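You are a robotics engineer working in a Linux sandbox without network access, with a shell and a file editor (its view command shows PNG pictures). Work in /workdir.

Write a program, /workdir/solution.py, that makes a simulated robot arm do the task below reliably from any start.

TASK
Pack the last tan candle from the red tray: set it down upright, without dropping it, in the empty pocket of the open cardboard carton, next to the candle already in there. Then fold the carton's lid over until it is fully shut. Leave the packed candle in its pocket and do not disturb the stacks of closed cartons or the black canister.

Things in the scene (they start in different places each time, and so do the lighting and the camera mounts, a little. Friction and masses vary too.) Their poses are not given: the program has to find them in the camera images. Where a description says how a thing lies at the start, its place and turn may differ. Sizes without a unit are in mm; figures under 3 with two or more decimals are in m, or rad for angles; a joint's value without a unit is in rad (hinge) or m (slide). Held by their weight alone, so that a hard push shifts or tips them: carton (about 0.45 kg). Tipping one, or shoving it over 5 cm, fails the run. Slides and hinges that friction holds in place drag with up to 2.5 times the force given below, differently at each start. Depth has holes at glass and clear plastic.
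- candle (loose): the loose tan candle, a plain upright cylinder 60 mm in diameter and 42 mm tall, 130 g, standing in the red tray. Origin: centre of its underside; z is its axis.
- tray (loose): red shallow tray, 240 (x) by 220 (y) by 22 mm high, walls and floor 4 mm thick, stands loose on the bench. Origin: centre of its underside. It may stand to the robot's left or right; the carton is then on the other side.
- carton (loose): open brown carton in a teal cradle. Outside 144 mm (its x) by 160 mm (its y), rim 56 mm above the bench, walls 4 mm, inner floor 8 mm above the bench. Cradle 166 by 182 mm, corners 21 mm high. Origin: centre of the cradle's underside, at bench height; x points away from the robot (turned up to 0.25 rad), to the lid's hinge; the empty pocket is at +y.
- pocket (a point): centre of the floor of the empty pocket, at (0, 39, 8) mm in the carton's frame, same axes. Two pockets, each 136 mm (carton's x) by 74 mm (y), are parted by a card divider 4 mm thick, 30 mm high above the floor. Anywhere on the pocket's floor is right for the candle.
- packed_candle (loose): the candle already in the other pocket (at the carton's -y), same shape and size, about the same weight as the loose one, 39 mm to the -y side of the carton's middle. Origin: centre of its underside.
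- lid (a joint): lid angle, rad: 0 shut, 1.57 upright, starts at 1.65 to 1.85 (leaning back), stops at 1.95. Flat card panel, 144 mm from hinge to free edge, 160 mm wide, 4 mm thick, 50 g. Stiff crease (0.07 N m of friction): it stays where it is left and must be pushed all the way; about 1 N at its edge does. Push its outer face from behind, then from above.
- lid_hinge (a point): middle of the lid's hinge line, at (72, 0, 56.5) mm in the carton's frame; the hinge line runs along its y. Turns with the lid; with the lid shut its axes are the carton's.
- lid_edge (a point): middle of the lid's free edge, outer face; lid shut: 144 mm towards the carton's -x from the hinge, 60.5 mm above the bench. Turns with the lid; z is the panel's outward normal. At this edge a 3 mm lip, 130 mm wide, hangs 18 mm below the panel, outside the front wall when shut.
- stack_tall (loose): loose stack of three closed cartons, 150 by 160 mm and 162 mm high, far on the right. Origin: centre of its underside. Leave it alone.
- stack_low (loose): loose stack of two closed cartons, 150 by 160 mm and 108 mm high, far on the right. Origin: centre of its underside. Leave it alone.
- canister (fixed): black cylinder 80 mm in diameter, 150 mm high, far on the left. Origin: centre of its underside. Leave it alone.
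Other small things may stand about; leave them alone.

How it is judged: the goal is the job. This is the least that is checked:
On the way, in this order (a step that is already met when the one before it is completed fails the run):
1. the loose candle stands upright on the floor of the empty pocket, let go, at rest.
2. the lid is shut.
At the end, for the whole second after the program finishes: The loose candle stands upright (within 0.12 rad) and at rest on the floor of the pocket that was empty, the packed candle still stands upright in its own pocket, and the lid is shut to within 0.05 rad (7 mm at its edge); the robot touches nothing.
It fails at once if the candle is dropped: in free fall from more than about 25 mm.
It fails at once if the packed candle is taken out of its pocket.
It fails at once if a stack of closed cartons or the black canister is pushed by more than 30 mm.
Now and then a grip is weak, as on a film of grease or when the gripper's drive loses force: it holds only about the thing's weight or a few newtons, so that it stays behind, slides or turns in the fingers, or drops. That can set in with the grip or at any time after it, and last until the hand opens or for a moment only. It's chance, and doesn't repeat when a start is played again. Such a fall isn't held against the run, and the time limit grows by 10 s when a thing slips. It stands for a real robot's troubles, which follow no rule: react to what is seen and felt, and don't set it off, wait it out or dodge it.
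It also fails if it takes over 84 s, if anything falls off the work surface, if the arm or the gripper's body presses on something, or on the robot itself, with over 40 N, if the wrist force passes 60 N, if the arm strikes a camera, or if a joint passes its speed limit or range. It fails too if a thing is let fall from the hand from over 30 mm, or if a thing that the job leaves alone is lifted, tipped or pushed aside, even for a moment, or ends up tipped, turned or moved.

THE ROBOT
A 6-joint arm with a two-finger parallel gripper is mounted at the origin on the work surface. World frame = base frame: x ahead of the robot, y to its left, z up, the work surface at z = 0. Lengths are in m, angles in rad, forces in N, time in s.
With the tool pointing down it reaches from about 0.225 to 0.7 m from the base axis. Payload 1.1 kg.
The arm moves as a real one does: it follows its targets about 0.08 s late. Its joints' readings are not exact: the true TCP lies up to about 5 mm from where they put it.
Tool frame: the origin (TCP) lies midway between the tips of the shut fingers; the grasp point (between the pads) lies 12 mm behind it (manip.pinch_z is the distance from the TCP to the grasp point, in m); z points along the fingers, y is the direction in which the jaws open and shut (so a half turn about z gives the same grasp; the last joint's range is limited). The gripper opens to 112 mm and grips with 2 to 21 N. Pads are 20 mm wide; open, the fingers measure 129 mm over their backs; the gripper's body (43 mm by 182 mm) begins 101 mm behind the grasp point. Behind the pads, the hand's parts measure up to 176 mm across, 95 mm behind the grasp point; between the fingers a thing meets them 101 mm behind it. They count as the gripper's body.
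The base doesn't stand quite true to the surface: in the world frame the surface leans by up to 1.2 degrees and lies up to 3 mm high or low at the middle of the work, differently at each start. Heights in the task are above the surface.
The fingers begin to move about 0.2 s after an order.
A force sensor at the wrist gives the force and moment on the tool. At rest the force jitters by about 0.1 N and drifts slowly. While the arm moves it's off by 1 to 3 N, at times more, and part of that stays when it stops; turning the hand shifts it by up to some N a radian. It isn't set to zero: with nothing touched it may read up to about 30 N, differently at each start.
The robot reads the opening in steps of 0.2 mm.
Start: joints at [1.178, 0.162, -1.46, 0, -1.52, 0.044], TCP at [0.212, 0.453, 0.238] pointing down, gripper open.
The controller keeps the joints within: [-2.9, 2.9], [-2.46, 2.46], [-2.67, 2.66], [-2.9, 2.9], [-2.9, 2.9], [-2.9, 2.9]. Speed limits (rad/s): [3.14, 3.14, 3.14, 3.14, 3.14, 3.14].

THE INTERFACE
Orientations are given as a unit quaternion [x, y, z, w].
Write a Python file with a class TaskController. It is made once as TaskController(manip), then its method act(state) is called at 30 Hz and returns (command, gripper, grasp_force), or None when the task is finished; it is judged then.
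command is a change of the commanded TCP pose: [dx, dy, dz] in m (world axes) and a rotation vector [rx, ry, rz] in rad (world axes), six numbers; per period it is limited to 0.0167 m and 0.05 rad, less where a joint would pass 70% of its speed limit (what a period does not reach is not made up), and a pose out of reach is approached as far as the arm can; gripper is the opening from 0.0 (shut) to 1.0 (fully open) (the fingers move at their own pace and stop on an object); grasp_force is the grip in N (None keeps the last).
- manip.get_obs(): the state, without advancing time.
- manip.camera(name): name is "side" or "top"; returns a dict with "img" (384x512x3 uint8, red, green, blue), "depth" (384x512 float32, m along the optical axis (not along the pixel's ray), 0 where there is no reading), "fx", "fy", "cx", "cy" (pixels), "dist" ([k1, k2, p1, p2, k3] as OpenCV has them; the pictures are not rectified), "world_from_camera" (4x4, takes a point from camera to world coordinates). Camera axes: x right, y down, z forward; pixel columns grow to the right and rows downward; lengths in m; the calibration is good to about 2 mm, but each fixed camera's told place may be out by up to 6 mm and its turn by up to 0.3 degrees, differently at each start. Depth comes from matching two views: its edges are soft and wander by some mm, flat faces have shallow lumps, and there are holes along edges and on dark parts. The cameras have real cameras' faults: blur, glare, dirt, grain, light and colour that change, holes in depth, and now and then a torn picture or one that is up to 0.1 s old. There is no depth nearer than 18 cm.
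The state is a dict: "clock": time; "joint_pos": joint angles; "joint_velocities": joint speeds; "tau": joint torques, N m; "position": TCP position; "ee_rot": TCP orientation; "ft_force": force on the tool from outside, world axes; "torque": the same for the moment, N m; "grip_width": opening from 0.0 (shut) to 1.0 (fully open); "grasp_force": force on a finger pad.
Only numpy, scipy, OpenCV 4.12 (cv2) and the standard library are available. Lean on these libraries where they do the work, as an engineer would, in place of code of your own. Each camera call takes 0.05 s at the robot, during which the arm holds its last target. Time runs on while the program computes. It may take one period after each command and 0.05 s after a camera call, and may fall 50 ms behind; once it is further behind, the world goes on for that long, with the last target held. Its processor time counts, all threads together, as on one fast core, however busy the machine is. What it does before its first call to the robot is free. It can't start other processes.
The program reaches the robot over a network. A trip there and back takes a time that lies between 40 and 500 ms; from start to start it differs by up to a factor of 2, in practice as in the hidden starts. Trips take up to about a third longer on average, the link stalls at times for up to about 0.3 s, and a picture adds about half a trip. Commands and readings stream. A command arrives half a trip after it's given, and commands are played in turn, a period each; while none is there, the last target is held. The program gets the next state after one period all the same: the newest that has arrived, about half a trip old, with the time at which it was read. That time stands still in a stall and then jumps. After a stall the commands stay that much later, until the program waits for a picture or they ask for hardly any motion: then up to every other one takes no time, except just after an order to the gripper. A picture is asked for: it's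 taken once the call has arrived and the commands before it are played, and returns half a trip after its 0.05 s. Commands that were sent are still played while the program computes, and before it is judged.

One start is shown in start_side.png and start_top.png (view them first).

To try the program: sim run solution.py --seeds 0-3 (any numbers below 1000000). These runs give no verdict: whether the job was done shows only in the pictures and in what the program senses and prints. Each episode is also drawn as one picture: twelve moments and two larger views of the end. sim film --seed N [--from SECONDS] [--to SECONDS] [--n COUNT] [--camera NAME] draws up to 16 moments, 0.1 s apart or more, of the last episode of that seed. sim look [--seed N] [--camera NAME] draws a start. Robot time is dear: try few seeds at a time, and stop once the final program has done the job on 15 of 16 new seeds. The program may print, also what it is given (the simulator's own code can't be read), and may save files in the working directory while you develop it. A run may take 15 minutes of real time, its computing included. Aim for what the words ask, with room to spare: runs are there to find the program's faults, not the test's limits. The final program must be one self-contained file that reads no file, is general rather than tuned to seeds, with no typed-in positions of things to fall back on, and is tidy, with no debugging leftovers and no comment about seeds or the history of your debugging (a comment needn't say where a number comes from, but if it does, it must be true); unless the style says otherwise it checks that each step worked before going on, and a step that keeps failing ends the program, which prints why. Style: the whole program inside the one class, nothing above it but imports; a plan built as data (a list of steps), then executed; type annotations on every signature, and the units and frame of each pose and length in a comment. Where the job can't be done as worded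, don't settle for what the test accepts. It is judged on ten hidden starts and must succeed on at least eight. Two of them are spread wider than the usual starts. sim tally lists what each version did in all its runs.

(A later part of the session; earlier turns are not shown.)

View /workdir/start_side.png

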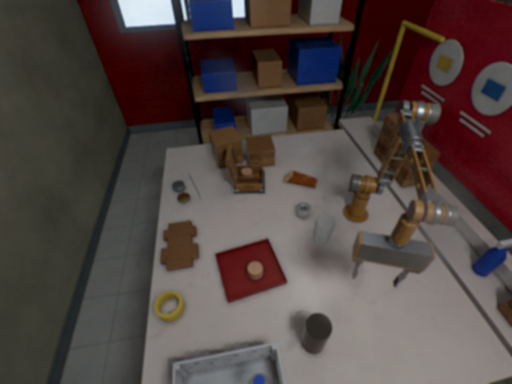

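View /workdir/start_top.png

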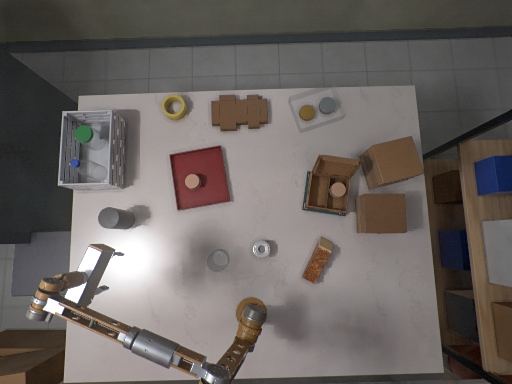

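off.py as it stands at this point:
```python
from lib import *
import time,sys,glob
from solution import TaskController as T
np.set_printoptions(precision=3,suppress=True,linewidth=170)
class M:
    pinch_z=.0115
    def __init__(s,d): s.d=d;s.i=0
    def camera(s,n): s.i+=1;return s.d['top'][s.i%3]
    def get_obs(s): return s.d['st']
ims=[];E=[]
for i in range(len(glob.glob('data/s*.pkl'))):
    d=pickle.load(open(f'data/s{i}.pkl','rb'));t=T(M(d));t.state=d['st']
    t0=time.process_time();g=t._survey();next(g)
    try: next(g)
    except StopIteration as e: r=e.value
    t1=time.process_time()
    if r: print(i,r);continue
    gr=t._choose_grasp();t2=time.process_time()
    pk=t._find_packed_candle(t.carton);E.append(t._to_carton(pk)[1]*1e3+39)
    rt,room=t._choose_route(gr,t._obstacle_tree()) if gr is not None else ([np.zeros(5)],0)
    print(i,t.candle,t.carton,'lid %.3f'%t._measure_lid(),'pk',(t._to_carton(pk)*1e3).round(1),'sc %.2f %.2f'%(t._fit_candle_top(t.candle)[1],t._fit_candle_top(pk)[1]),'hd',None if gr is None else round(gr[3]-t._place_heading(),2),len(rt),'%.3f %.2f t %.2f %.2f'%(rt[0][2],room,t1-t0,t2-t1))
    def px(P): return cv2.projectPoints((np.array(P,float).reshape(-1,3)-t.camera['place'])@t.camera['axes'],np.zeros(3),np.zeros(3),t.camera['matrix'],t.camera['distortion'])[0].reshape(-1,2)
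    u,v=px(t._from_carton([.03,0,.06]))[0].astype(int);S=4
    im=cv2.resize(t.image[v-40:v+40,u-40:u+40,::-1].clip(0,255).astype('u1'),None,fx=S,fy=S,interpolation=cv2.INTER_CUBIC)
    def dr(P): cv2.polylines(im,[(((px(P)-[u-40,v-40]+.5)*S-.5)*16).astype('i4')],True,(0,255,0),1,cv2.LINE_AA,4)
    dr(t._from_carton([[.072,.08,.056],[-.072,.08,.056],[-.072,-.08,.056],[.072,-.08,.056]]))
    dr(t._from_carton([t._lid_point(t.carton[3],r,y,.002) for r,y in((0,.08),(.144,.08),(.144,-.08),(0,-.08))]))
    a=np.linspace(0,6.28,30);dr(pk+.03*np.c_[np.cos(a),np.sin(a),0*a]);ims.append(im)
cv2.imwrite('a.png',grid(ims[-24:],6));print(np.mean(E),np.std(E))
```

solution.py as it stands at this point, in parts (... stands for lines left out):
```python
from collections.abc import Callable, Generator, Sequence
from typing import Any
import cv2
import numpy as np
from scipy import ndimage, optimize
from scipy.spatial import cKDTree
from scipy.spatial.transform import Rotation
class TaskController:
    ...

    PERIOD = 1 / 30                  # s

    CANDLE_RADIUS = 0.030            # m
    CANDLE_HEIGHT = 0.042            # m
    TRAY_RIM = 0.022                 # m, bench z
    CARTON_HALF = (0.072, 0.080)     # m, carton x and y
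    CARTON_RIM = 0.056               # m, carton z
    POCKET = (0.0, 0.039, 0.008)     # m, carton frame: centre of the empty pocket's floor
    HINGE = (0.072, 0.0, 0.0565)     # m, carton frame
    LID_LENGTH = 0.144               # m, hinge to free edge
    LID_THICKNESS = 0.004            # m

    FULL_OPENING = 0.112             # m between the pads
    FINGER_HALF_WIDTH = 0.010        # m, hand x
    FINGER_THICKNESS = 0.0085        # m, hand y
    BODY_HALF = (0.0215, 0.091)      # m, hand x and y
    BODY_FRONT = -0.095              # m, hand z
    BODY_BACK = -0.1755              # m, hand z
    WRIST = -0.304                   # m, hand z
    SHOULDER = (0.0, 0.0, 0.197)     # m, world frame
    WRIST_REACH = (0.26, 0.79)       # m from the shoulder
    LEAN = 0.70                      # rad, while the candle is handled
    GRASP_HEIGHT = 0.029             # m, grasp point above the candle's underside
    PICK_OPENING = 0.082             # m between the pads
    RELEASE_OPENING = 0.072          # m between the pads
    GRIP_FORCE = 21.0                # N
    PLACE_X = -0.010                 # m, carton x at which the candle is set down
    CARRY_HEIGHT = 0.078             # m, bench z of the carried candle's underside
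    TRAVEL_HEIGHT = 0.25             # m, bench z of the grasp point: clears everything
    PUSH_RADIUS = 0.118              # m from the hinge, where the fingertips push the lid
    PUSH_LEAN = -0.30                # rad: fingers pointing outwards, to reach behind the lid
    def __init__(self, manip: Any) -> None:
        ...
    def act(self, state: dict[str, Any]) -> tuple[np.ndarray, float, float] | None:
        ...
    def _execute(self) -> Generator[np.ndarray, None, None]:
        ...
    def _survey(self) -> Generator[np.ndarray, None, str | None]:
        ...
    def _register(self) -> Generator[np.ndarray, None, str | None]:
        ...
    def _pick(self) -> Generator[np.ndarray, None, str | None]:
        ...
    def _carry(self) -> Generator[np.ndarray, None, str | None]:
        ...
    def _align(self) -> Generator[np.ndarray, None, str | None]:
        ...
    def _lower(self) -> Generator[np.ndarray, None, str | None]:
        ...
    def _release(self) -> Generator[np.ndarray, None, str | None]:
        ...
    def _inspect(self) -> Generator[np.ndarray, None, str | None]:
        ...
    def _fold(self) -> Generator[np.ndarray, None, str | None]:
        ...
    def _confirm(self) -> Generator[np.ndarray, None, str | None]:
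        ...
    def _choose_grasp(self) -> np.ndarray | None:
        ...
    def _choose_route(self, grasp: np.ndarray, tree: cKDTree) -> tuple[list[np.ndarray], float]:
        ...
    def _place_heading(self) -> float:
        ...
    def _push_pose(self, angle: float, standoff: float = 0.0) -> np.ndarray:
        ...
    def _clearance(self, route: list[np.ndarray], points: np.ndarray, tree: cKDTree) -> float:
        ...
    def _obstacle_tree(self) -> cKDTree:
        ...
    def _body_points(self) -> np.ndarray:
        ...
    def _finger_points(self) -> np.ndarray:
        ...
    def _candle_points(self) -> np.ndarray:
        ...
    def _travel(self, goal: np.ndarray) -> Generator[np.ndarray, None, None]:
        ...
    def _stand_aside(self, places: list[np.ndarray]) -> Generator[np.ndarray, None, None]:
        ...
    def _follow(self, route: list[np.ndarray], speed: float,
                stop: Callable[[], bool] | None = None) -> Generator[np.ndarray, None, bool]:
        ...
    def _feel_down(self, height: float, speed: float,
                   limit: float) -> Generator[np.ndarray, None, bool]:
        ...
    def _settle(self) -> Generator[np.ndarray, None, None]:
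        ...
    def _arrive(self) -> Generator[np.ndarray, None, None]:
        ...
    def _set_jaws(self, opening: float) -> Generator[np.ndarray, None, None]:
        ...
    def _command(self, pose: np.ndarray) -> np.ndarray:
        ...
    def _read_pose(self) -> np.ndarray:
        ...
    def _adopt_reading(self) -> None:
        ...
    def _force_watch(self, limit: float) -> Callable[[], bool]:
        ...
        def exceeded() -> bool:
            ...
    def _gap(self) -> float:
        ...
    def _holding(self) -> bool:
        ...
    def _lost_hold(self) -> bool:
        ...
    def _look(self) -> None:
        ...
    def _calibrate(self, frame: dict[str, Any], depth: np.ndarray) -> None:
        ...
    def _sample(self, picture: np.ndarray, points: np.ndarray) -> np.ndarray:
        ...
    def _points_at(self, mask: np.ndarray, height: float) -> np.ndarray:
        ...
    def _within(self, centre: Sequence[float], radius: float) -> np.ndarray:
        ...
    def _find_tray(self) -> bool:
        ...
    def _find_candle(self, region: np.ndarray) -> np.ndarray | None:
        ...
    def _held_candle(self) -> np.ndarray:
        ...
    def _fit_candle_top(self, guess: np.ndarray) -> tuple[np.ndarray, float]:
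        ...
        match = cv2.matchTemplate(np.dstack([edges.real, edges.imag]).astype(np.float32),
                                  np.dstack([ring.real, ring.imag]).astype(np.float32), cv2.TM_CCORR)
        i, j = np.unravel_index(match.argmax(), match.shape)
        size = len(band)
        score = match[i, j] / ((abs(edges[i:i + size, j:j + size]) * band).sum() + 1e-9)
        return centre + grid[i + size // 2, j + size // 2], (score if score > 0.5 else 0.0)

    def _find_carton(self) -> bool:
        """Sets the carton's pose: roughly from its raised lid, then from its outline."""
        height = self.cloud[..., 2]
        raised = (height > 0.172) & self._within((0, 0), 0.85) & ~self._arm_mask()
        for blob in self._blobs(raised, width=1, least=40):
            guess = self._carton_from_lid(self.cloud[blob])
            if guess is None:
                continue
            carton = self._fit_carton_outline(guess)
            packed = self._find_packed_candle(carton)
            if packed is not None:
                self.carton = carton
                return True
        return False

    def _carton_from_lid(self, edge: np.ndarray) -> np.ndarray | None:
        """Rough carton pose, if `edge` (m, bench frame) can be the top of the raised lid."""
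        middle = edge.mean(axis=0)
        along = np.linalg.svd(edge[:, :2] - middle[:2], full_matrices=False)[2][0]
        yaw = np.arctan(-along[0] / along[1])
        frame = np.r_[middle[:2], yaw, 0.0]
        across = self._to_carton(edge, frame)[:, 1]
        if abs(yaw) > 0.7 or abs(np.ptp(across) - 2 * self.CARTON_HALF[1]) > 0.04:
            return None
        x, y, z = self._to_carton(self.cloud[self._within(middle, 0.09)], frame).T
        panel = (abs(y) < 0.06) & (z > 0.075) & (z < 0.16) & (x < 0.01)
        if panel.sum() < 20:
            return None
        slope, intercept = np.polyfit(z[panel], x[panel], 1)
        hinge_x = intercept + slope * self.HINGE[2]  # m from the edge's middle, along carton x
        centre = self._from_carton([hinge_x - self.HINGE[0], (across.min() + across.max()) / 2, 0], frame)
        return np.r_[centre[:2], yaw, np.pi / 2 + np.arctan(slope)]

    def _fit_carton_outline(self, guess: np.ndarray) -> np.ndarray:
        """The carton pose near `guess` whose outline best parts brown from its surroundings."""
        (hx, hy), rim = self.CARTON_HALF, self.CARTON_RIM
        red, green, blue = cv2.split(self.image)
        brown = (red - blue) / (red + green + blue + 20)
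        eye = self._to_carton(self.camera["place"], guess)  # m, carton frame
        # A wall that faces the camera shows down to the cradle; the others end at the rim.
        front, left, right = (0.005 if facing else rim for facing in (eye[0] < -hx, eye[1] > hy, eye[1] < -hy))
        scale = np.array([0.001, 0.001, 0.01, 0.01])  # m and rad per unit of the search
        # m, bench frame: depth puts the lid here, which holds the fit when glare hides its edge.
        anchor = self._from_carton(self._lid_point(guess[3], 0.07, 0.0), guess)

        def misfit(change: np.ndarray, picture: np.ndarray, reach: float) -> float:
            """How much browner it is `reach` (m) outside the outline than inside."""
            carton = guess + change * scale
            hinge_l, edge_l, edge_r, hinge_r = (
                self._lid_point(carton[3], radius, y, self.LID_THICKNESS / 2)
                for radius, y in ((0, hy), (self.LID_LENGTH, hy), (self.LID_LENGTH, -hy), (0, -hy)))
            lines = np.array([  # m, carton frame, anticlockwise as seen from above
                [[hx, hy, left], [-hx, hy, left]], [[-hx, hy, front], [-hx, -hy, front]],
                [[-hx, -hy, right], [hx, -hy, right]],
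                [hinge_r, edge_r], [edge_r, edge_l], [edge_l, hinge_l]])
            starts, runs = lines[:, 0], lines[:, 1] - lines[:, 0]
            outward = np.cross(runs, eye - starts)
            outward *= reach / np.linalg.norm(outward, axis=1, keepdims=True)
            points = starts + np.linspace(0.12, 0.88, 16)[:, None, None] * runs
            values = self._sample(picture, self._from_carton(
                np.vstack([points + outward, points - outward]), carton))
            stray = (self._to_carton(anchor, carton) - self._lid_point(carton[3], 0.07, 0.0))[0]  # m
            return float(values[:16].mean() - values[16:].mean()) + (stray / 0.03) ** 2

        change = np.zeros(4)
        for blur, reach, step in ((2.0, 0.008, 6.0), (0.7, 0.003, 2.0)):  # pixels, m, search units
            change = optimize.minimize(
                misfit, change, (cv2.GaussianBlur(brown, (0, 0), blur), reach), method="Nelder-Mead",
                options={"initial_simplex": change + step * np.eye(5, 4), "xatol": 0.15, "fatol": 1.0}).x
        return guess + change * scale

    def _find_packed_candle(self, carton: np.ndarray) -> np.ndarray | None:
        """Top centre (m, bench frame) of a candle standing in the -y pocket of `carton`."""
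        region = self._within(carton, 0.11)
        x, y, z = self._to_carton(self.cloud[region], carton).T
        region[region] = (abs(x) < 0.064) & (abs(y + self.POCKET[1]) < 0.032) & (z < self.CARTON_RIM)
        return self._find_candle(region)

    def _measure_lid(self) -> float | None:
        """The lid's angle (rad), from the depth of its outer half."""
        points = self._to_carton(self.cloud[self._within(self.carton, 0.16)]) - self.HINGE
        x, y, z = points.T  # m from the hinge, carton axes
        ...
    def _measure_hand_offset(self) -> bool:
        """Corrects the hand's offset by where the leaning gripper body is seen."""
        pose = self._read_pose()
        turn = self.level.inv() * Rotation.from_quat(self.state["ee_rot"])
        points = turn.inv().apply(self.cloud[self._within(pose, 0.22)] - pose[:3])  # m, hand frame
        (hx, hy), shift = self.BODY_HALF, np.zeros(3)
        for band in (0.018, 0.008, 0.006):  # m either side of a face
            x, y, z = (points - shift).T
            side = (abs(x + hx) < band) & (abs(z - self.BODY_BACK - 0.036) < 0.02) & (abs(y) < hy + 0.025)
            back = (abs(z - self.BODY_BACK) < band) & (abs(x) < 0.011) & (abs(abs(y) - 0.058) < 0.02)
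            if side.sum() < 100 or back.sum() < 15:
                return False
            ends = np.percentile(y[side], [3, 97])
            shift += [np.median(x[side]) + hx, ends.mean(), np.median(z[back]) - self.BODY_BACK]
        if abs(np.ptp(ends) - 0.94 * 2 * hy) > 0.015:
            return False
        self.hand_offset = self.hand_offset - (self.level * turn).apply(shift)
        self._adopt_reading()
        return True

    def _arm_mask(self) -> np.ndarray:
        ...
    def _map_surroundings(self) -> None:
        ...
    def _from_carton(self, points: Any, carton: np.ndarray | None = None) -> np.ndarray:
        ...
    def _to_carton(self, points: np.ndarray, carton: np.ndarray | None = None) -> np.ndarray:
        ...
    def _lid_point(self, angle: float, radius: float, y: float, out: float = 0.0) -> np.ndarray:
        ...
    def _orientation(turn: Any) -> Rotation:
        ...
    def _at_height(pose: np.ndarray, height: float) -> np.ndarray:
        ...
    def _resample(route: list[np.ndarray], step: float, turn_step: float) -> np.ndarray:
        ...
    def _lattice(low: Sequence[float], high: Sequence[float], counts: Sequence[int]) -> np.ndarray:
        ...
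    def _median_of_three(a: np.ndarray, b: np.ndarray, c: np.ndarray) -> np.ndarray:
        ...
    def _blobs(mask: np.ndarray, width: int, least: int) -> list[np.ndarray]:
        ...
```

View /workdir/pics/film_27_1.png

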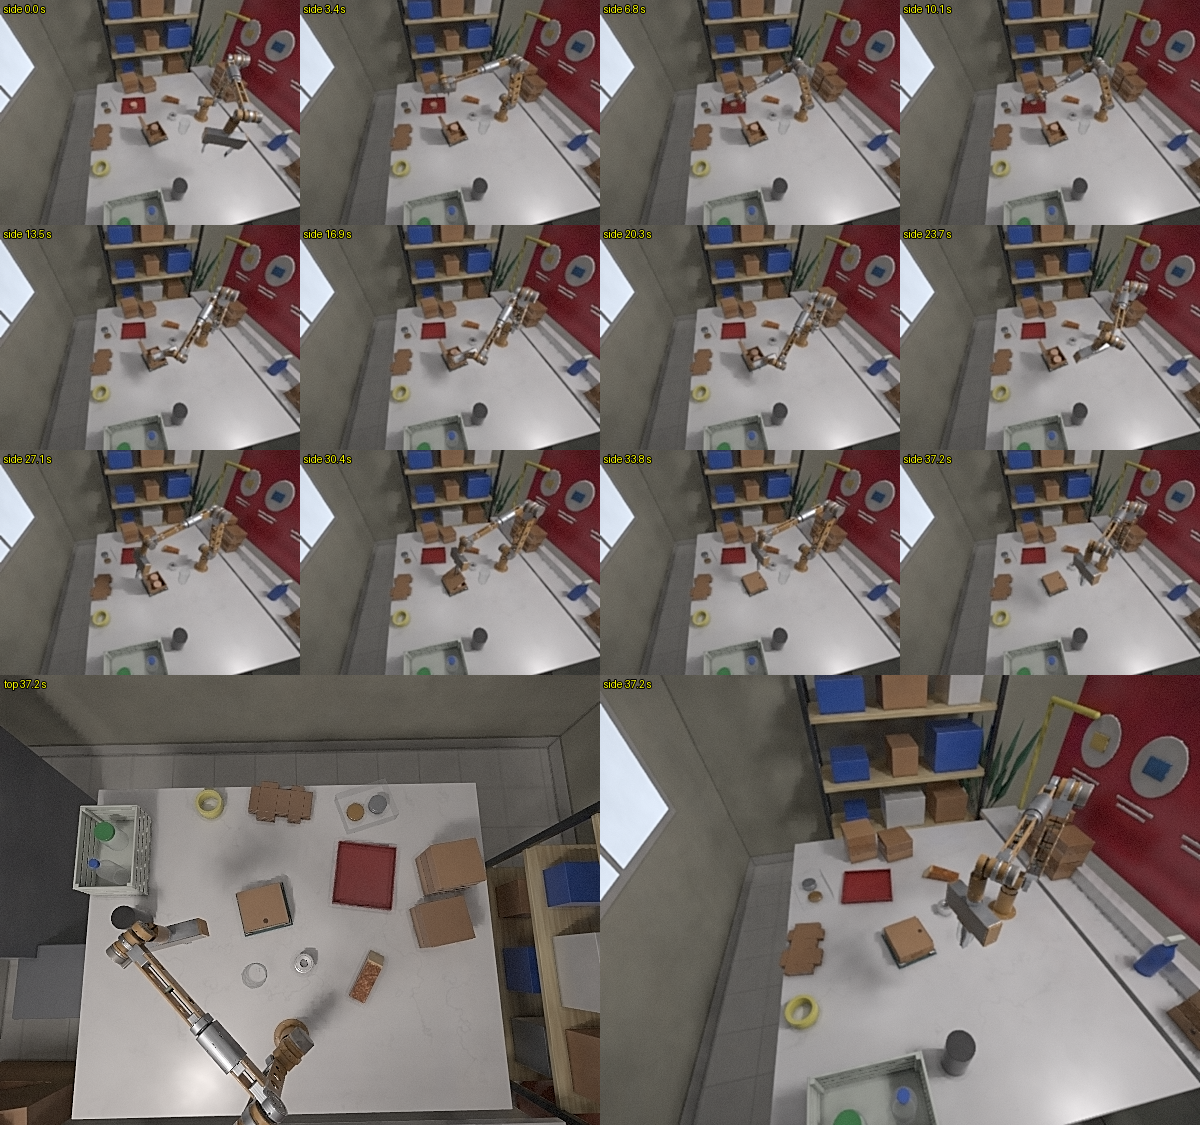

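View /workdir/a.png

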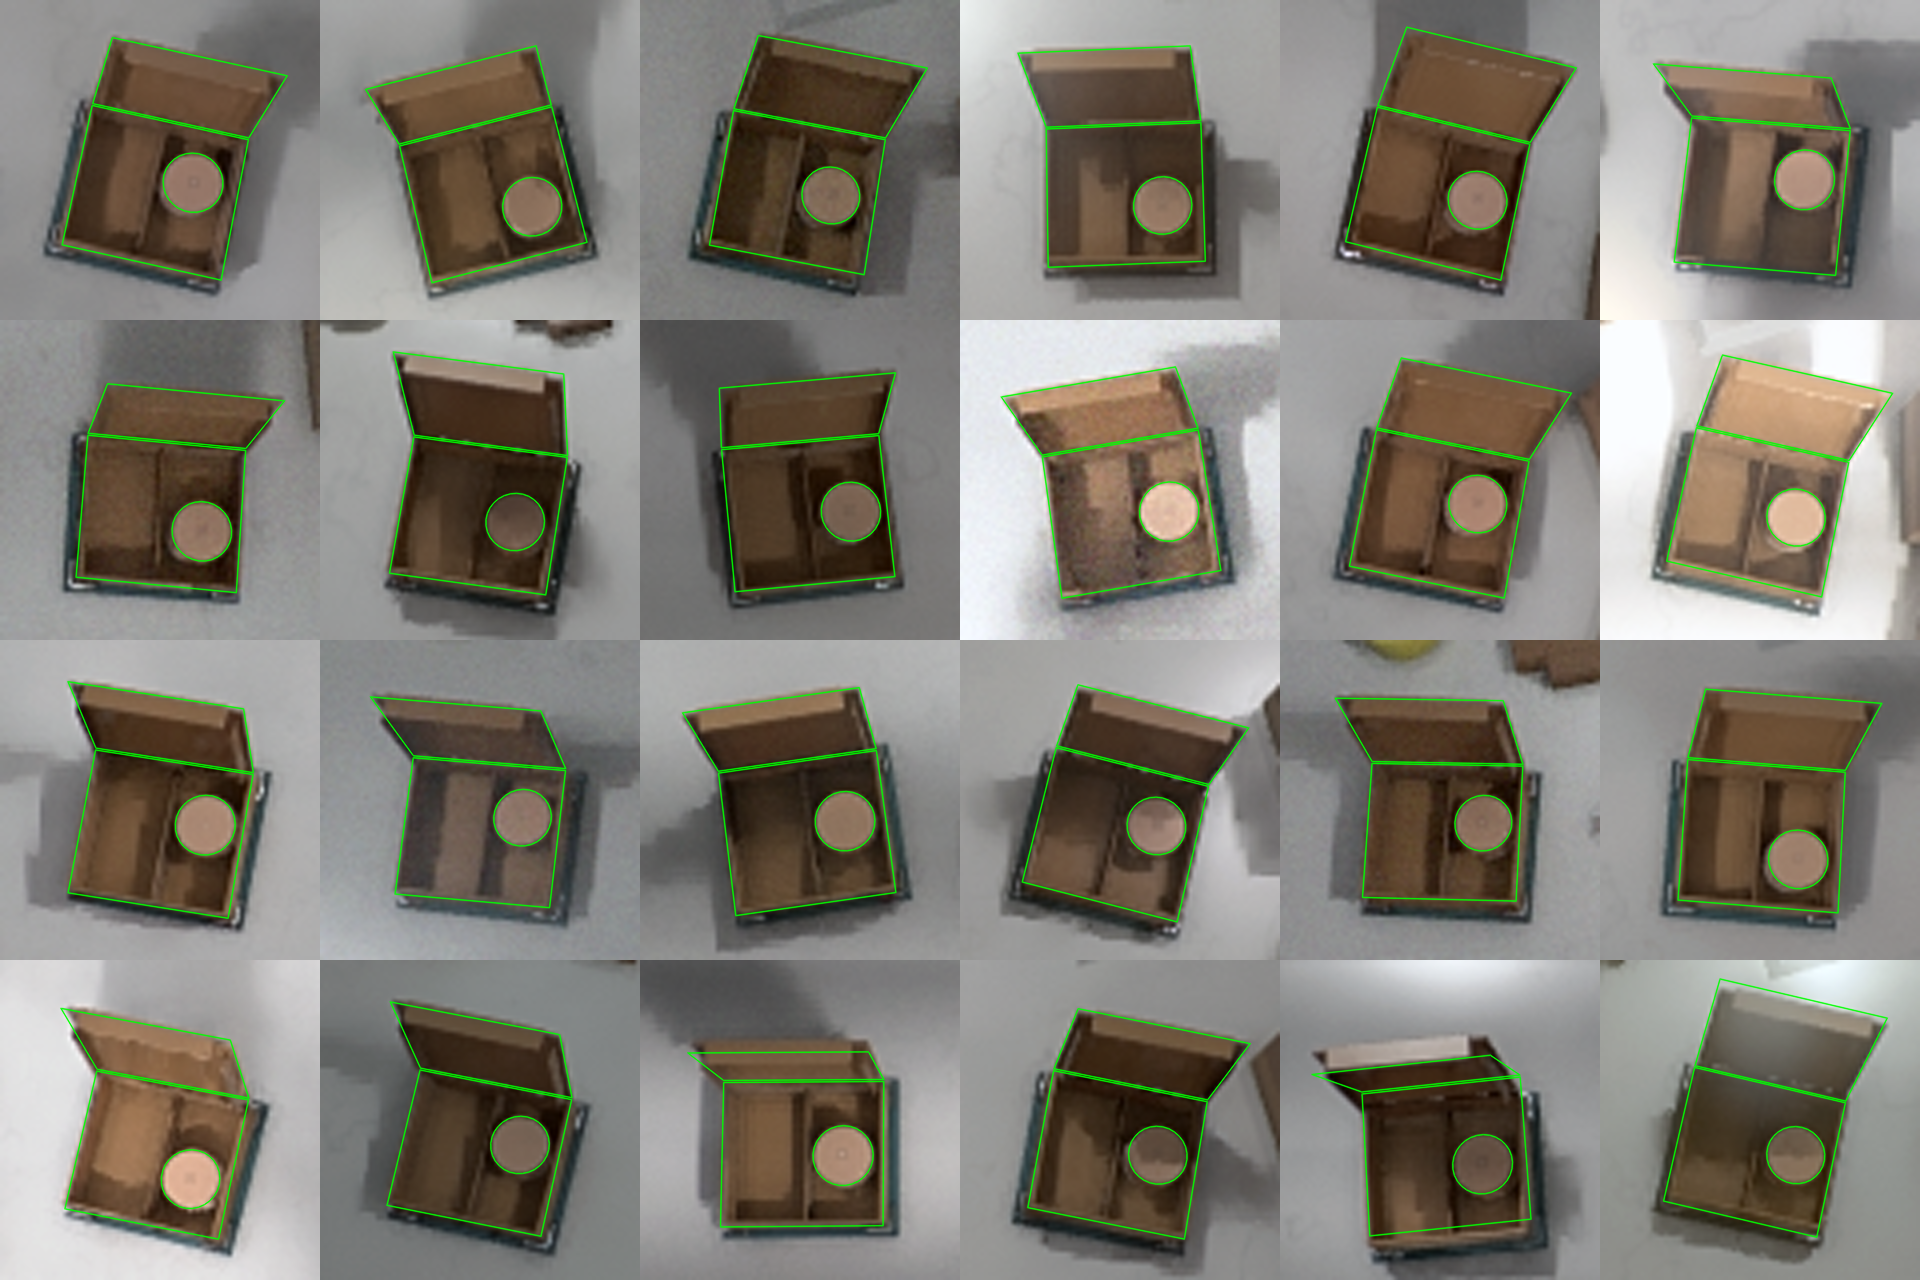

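```bash
cd /workdir; python3 - <<'E'
s=open('solution.py').read()
a=s.index("    def _find_carton(");b=s.index("    def _find_packed_candle")
s=s[:a]+'''    def _find_carton(self) -> bool:
        """Sets the carton's pose: roughly from the top of its raised lid, then from its outline."""
        raised = (self.cloud[..., 2] > 0.176) & self._within((0, 0), 0.9) & ~self._arm_mask()
        for blob in self._blobs(raised, width=1, least=40):
            ridge = self.cloud[blob, :2]  # m, bench frame
            middle = ridge.mean(axis=0)
            along = np.linalg.svd(ridge - middle, full_matrices=False)[2][0]
            if abs(along[1]) < 0.75 or abs(np.ptp(ridge @ along) - 2 * self.CARTON_HALF[1]) > 0.05:
                continue
            carton = self._fit_carton_outline(middle, np.arctan(-along[0] / along[1]))
            if self._find_packed_candle(carton) is not None:
                self.carton = carton
                return True
        return False

    def _fit_carton_outline(self, ridge: np.ndarray, yaw: float) -> np.ndarray:
        """The carton pose whose outline best parts brown and dark from their surroundings.

        `ridge` (m, bench x and y) and `yaw` (rad) are where depth puts the top of the lid.
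        """
        red, green, blue = cv2.split(self.image)
        bench = np.percentile(blue[self._within(ridge, 0.22)], 70)
        cues = np.dstack([(red - blue) / (red + green + blue + 20), -0.3 * blue / bench])
        scale = np.array([0.001, 0.001, 0.01, 0.01])  # m and rad per unit of the search

        def carton_at(change: np.ndarray) -> np.ndarray:
            """The carton pose for a change of the ridge's place, the yaw and the lid's angle."""
            pose = np.r_[ridge, yaw, np.pi / 2] + change * scale
            top = self._lid_point(pose[3], self.LID_LENGTH - 0.004, 0.0, -0.008)  # m, carton frame
            return np.r_[self._from_carton(-top, pose)[:2], pose[2:]]

        def misfit(change: np.ndarray, picture: np.ndarray, reach: float) -> float:
            """How much stronger the cues are `reach` (m) outside the outline than inside."""
            carton = carton_at(change)
            lines, weights = self._carton_outline(carton)
            starts, runs = lines[:, 0], lines[:, 1] - lines[:, 0]
            outward = np.cross(runs, self.camera["place"] - starts)
            outward *= reach / np.linalg.norm(outward, axis=1, keepdims=True)
            points = starts + np.linspace(0.1, 0.9, 16)[:, None, None] * runs
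            outside, inside = np.split(self._sample(picture, np.vstack([points + outward, points - outward])), 2)
            return float(((outside - inside) * weights).mean()) + (change[0] / 80) ** 2

        def search(start: np.ndarray, blur: float, reach: float, step: float) -> optimize.OptimizeResult:
            """Refines `start` on cues blurred by `blur` (pixels), in first steps of `step` units."""
            return optimize.minimize(
                misfit, start, (cv2.GaussianBlur(cues, (0, 0), blur), reach), method="Nelder-Mead",
                options={"initial_simplex": start + step * np.eye(5, 4), "xatol": step / 12, "fatol": 1.0})

        fits = [search(search(np.array([0.0, 0.0, 0.0, lid]), 1.5, 0.006, 5.0).x, 0.7, 0.003, 2.0)
                for lid in (10.0, 26.0)]
        return carton_at(fits[np.argmin([fit.fun for fit in fits])].x)

    def _carton_outline(self, carton: np.ndarray) -> tuple[np.ndarray, np.ndarray]:
        """The outline's lines (m, bench frame, anticlockwise) and their [brown, dark] weights."""
        (hx, hy), (cx, cy), plate = self.CARTON_HALF, self.CRADLE_HALF, 0.004  # m, carton frame
        eye = self._to_carton(self.camera["place"], carton)
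        facing = (eye[0] < -hx, eye[1] > hy, eye[1] < -hy)
        # A wall that faces the camera shows down to the cradle; the others end at the rim.
        front, left, right = (plate if seen else self.CARTON_RIM for seen in facing)
        hinge_l, edge_l, edge_r, hinge_r = (
            self._lid_point(carton[3], radius, y, self.LID_THICKNESS)
            for radius, y in ((0, hy), (self.LID_LENGTH, hy), (self.LID_LENGTH, -hy), (0, -hy)))
        outline = [
            ([hx, hy, left], [-hx, hy, left], [1, 0]),
            ([-hx, hy, front], [-hx, -hy, front], [1, 0]),
            ([-hx, -hy, right], [hx, -hy, right], [1, 0]),
            (hinge_r, edge_r, [1, 1]),
            (edge_r, edge_l, [1, 1]),
            (edge_l, hinge_l, [1, 1]),
            ([cx, cy, 0], [-cx, cy, 0], [0, facing[1]]),
            ([-cx, cy, 0], [-cx, -cy, 0], [0, 1]),
            ([-cx, -cy, 0], [cx, -cy, 0], [0, facing[2]]),
        ]
        return (self._from_carton([line[:2] for line in outline], carton),
                np.array([line[2] for line in outline], float))

'''+s[b:]
s=s.replace('''    CARTON_RIM =''','''    CRADLE_HALF = (0.083, 0.091)     # m, carton x and y
    CARTON_RIM =''')
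s=s.replace("(0.018, 0.008, 0.006)","(0.025, 0.012, 0.007, 0.006)")
open('solution.py','w').write(s)
s=open('off.py').read()
s=s.replace("ims=[];E=[]","""ims=[];E=[]
_f=T._fit_carton_outline
def ff(s,r,y):
    c=_f(s,r,y);print('ridge',((s._to_carton(np.r_[r,0],c)-s._lid_point(c[3],.14,0,-.008))[:2]*1e3).round(1),end=' ');return c
T._fit_carton_outline=ff""")
open('off.py','w').write(s)
E
OMP_NUM_THREADS=1 OPENBLAS_NUM_THREADS=1 python3 off.py
```

View /workdir/a.png

```text
ridge [ 0.5 -3.9] 0 [0.5   0.301 0.046] [ 0.452 -0.204 -0.243  1.766] lid 1.740 pk [ 17.6 -36.7  50. ] sc 0.97 0.96 hd 0.01 4 0.107 1.50 t 0.09 0.01
ridge [ 0.5 -0.6] 1 [ 0.571 -0.253  0.045] [0.452 0.103 0.23  1.737] lid 1.697 pk [-21.6 -36.5  49.4] sc 0.96 0.95 hd -0.02 5 0.107 1.47 t 0.08 0.01
ridge [1.3 2.3] 2 [0.436 0.257 0.044] [ 0.556 -0.233 -0.202  1.795] lid 1.767 pk [  5.6 -36.6  49.6] sc 0.97 0.98 hd -0.04 4 0.107 1.50 t 0.08 0.01
ridge [ 0.7 -1.7] 3 [ 0.435 -0.305  0.045] [0.508 0.129 0.053 1.815] lid 1.802 pk [-13.1 -38.9  48.2] sc 0.97 0.98 hd -0.03 4 0.107 1.47 t 0.08 0.01
ridge [ 1.5 -3.3] 4 [0.615 0.235 0.045] [ 0.486 -0.27  -0.227  1.85 ] lid 1.827 pk [  2.2 -39.   51.4] sc 0.97 0.98 hd 0.42 4 0.107 1.50 t 0.08 0.01
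ridge [ 0.9 -3.3] 5 [ 0.47  -0.111  0.046] [ 0.368  0.246 -0.077  1.764] lid 1.718 pk [ 19.1 -39.2  49.1] sc 0.95 0.98 hd 0.07 5 0.107 1.47 t 0.08 0.01
ridge [1.2 1.5] 6 [0.673 0.124 0.047] [ 0.443 -0.263 -0.09   1.711] lid 1.661 pk [-14.2 -42.4  50.5] sc 0.96 0.97 hd 0.3 4 0.107 1.50 t 0.08 0.01
ridge [ 1.3 -4.7] 7 [ 0.457 -0.193  0.045] [ 0.542  0.146 -0.111  1.837] lid 1.862 pk [ -0.3 -38.1  47.3] sc 0.98 0.97 hd -0.06 4 0.107 1.47 t 0.08 0.01
ridge [ 0.8 -3.5] 8 [0.463 0.277 0.046] [ 0.467 -0.111  0.113  1.771] lid 1.752 pk [ -1.7 -43.3  51.5] sc 0.97 0.96 hd 0.05 4 0.107 1.50 t 0.08 0.01
ridge [1.2 0.2] 9 [ 0.428 -0.281  0.044] [0.404 0.169 0.154 1.801] lid 1.779 pk [ -3.7 -38.3  49.8] sc 0.96 0.97 hd -0.11 4 0.107 1.47 t 0.08 0.01
ridge [1.  1.1] 10 [0.474 0.279 0.044] [ 0.487 -0.24  -0.186  1.817] lid 1.813 pk [ 18.4 -37.5  47.7] sc 0.97 0.96 hd -0.05 4 0.107 1.50 t 0.08 0.01
ridge [1.  1.3] 11 [0.32  0.289 0.043] [ 0.545 -0.271 -0.237  1.751] lid 1.733 pk [  4.1 -39.4  49.4] sc 0.97 0.97 hd 0.0 4 0.107 1.50 t 0.09 0.01
ridge [0.5 0.5] 12 [ 0.528 -0.249  0.044] [ 0.38   0.214 -0.142  1.851] lid 1.855 pk [ 16.  -41.7  46. ] sc 0.97 0.98 hd -0.07 5 0.107 1.47 t 0.09 0.01
ridge [-0.3 -4.4] 13 [ 0.561 -0.236  0.045] [ 0.569  0.279 -0.078  1.687] lid 1.641 pk [ 19.  -40.2  47.6] sc 0.97 0.97 hd -0.09 5 0.107 1.47 t 0.09 0.01
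ridge [ 0.9 -2. ] 14 [ 0.453 -0.17   0.043] [0.401 0.134 0.186 1.804] lid 1.759 pk [  5.3 -38.8  49.2] sc 0.97 0.98 hd 0.09 4 0.107 1.28 t 0.08 0.01
ridge [2.7 3. ] 15 [0.448 0.246 0.045] [ 0.512 -0.214 -0.241  1.707] lid 1.701 pk [ 20.3 -38.   48.8] sc 0.97 0.98 hd -0.03 4 0.107 1.50 t 0.09 0.01
ridge [ 1.5 -3.7] 16 [ 0.574 -0.157  0.046] [ 0.59   0.196 -0.051  1.713] lid 1.690 pk [ 12.5 -40.4  47.5] sc 0.98 0.98 hd 0.01 5 0.107 1.47 t 0.08 0.01
ridge [1.  5.9] 17 [0.449 0.289 0.042] [ 0.522 -0.213 -0.074  1.78 ] lid 1.754 pk [-20.1 -39.1  49.6] sc 0.97 0.97 hd 0.08 4 0.107 1.50 t 0.09 0.01
ridge [0.6 0.5] 18 [ 0.528 -0.102  0.044] [ 0.42   0.266 -0.16   1.795] lid 1.761 pk [-17.2 -39.1  47.8] sc 0.95 0.92 hd -0.0 5 0.107 1.47 t 0.09 0.01
ridge [ 2.2 -5.2] 19 [ 0.566 -0.153  0.045] [ 0.552  0.21  -0.191  1.745] lid 1.721 pk [ 16.2 -39.3  50.4] sc 0.97 0.98 hd -0.04 5 0.107 1.47 t 0.08 0.01
ridge [ 0.4 -4.2] 20 [ 0.519 -0.32   0.045] [0.407 0.178 0.028 1.65 ] lid 1.566 pk [ -3.3 -39.9  49.8] sc 0.97 0.97 hd 0.05 5 0.107 1.47 t 0.09 0.01
ridge [1.1 0.6] 21 [0.412 0.168 0.044] [ 0.527 -0.245 -0.222  1.705] lid 1.688 pk [  8.8 -40.4  48.6] sc 0.98 0.95 hd 0.04 4 0.107 1.50 t 0.08 0.01
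ridge [ -0.3 -10. ] 22 [ 0.417 -0.287  0.045] [0.481 0.271 0.127 1.704] lid 1.651 pk [  1.5 -37.3  47.8] sc 0.97 0.96 hd -0.1 4 0.107 1.47 t 0.08 0.01
ridge [ 1.  -3.1] 23 [0.386 0.184 0.046] [ 0.54  -0.21  -0.214  1.822] lid 1.826 pk [  1.6 -41.1  51.1] sc 0.97 0.99 hd 0.09 4 0.107 1.50 t 0.09 0.01
-0.2164667523077902 1.7324508217241732
```

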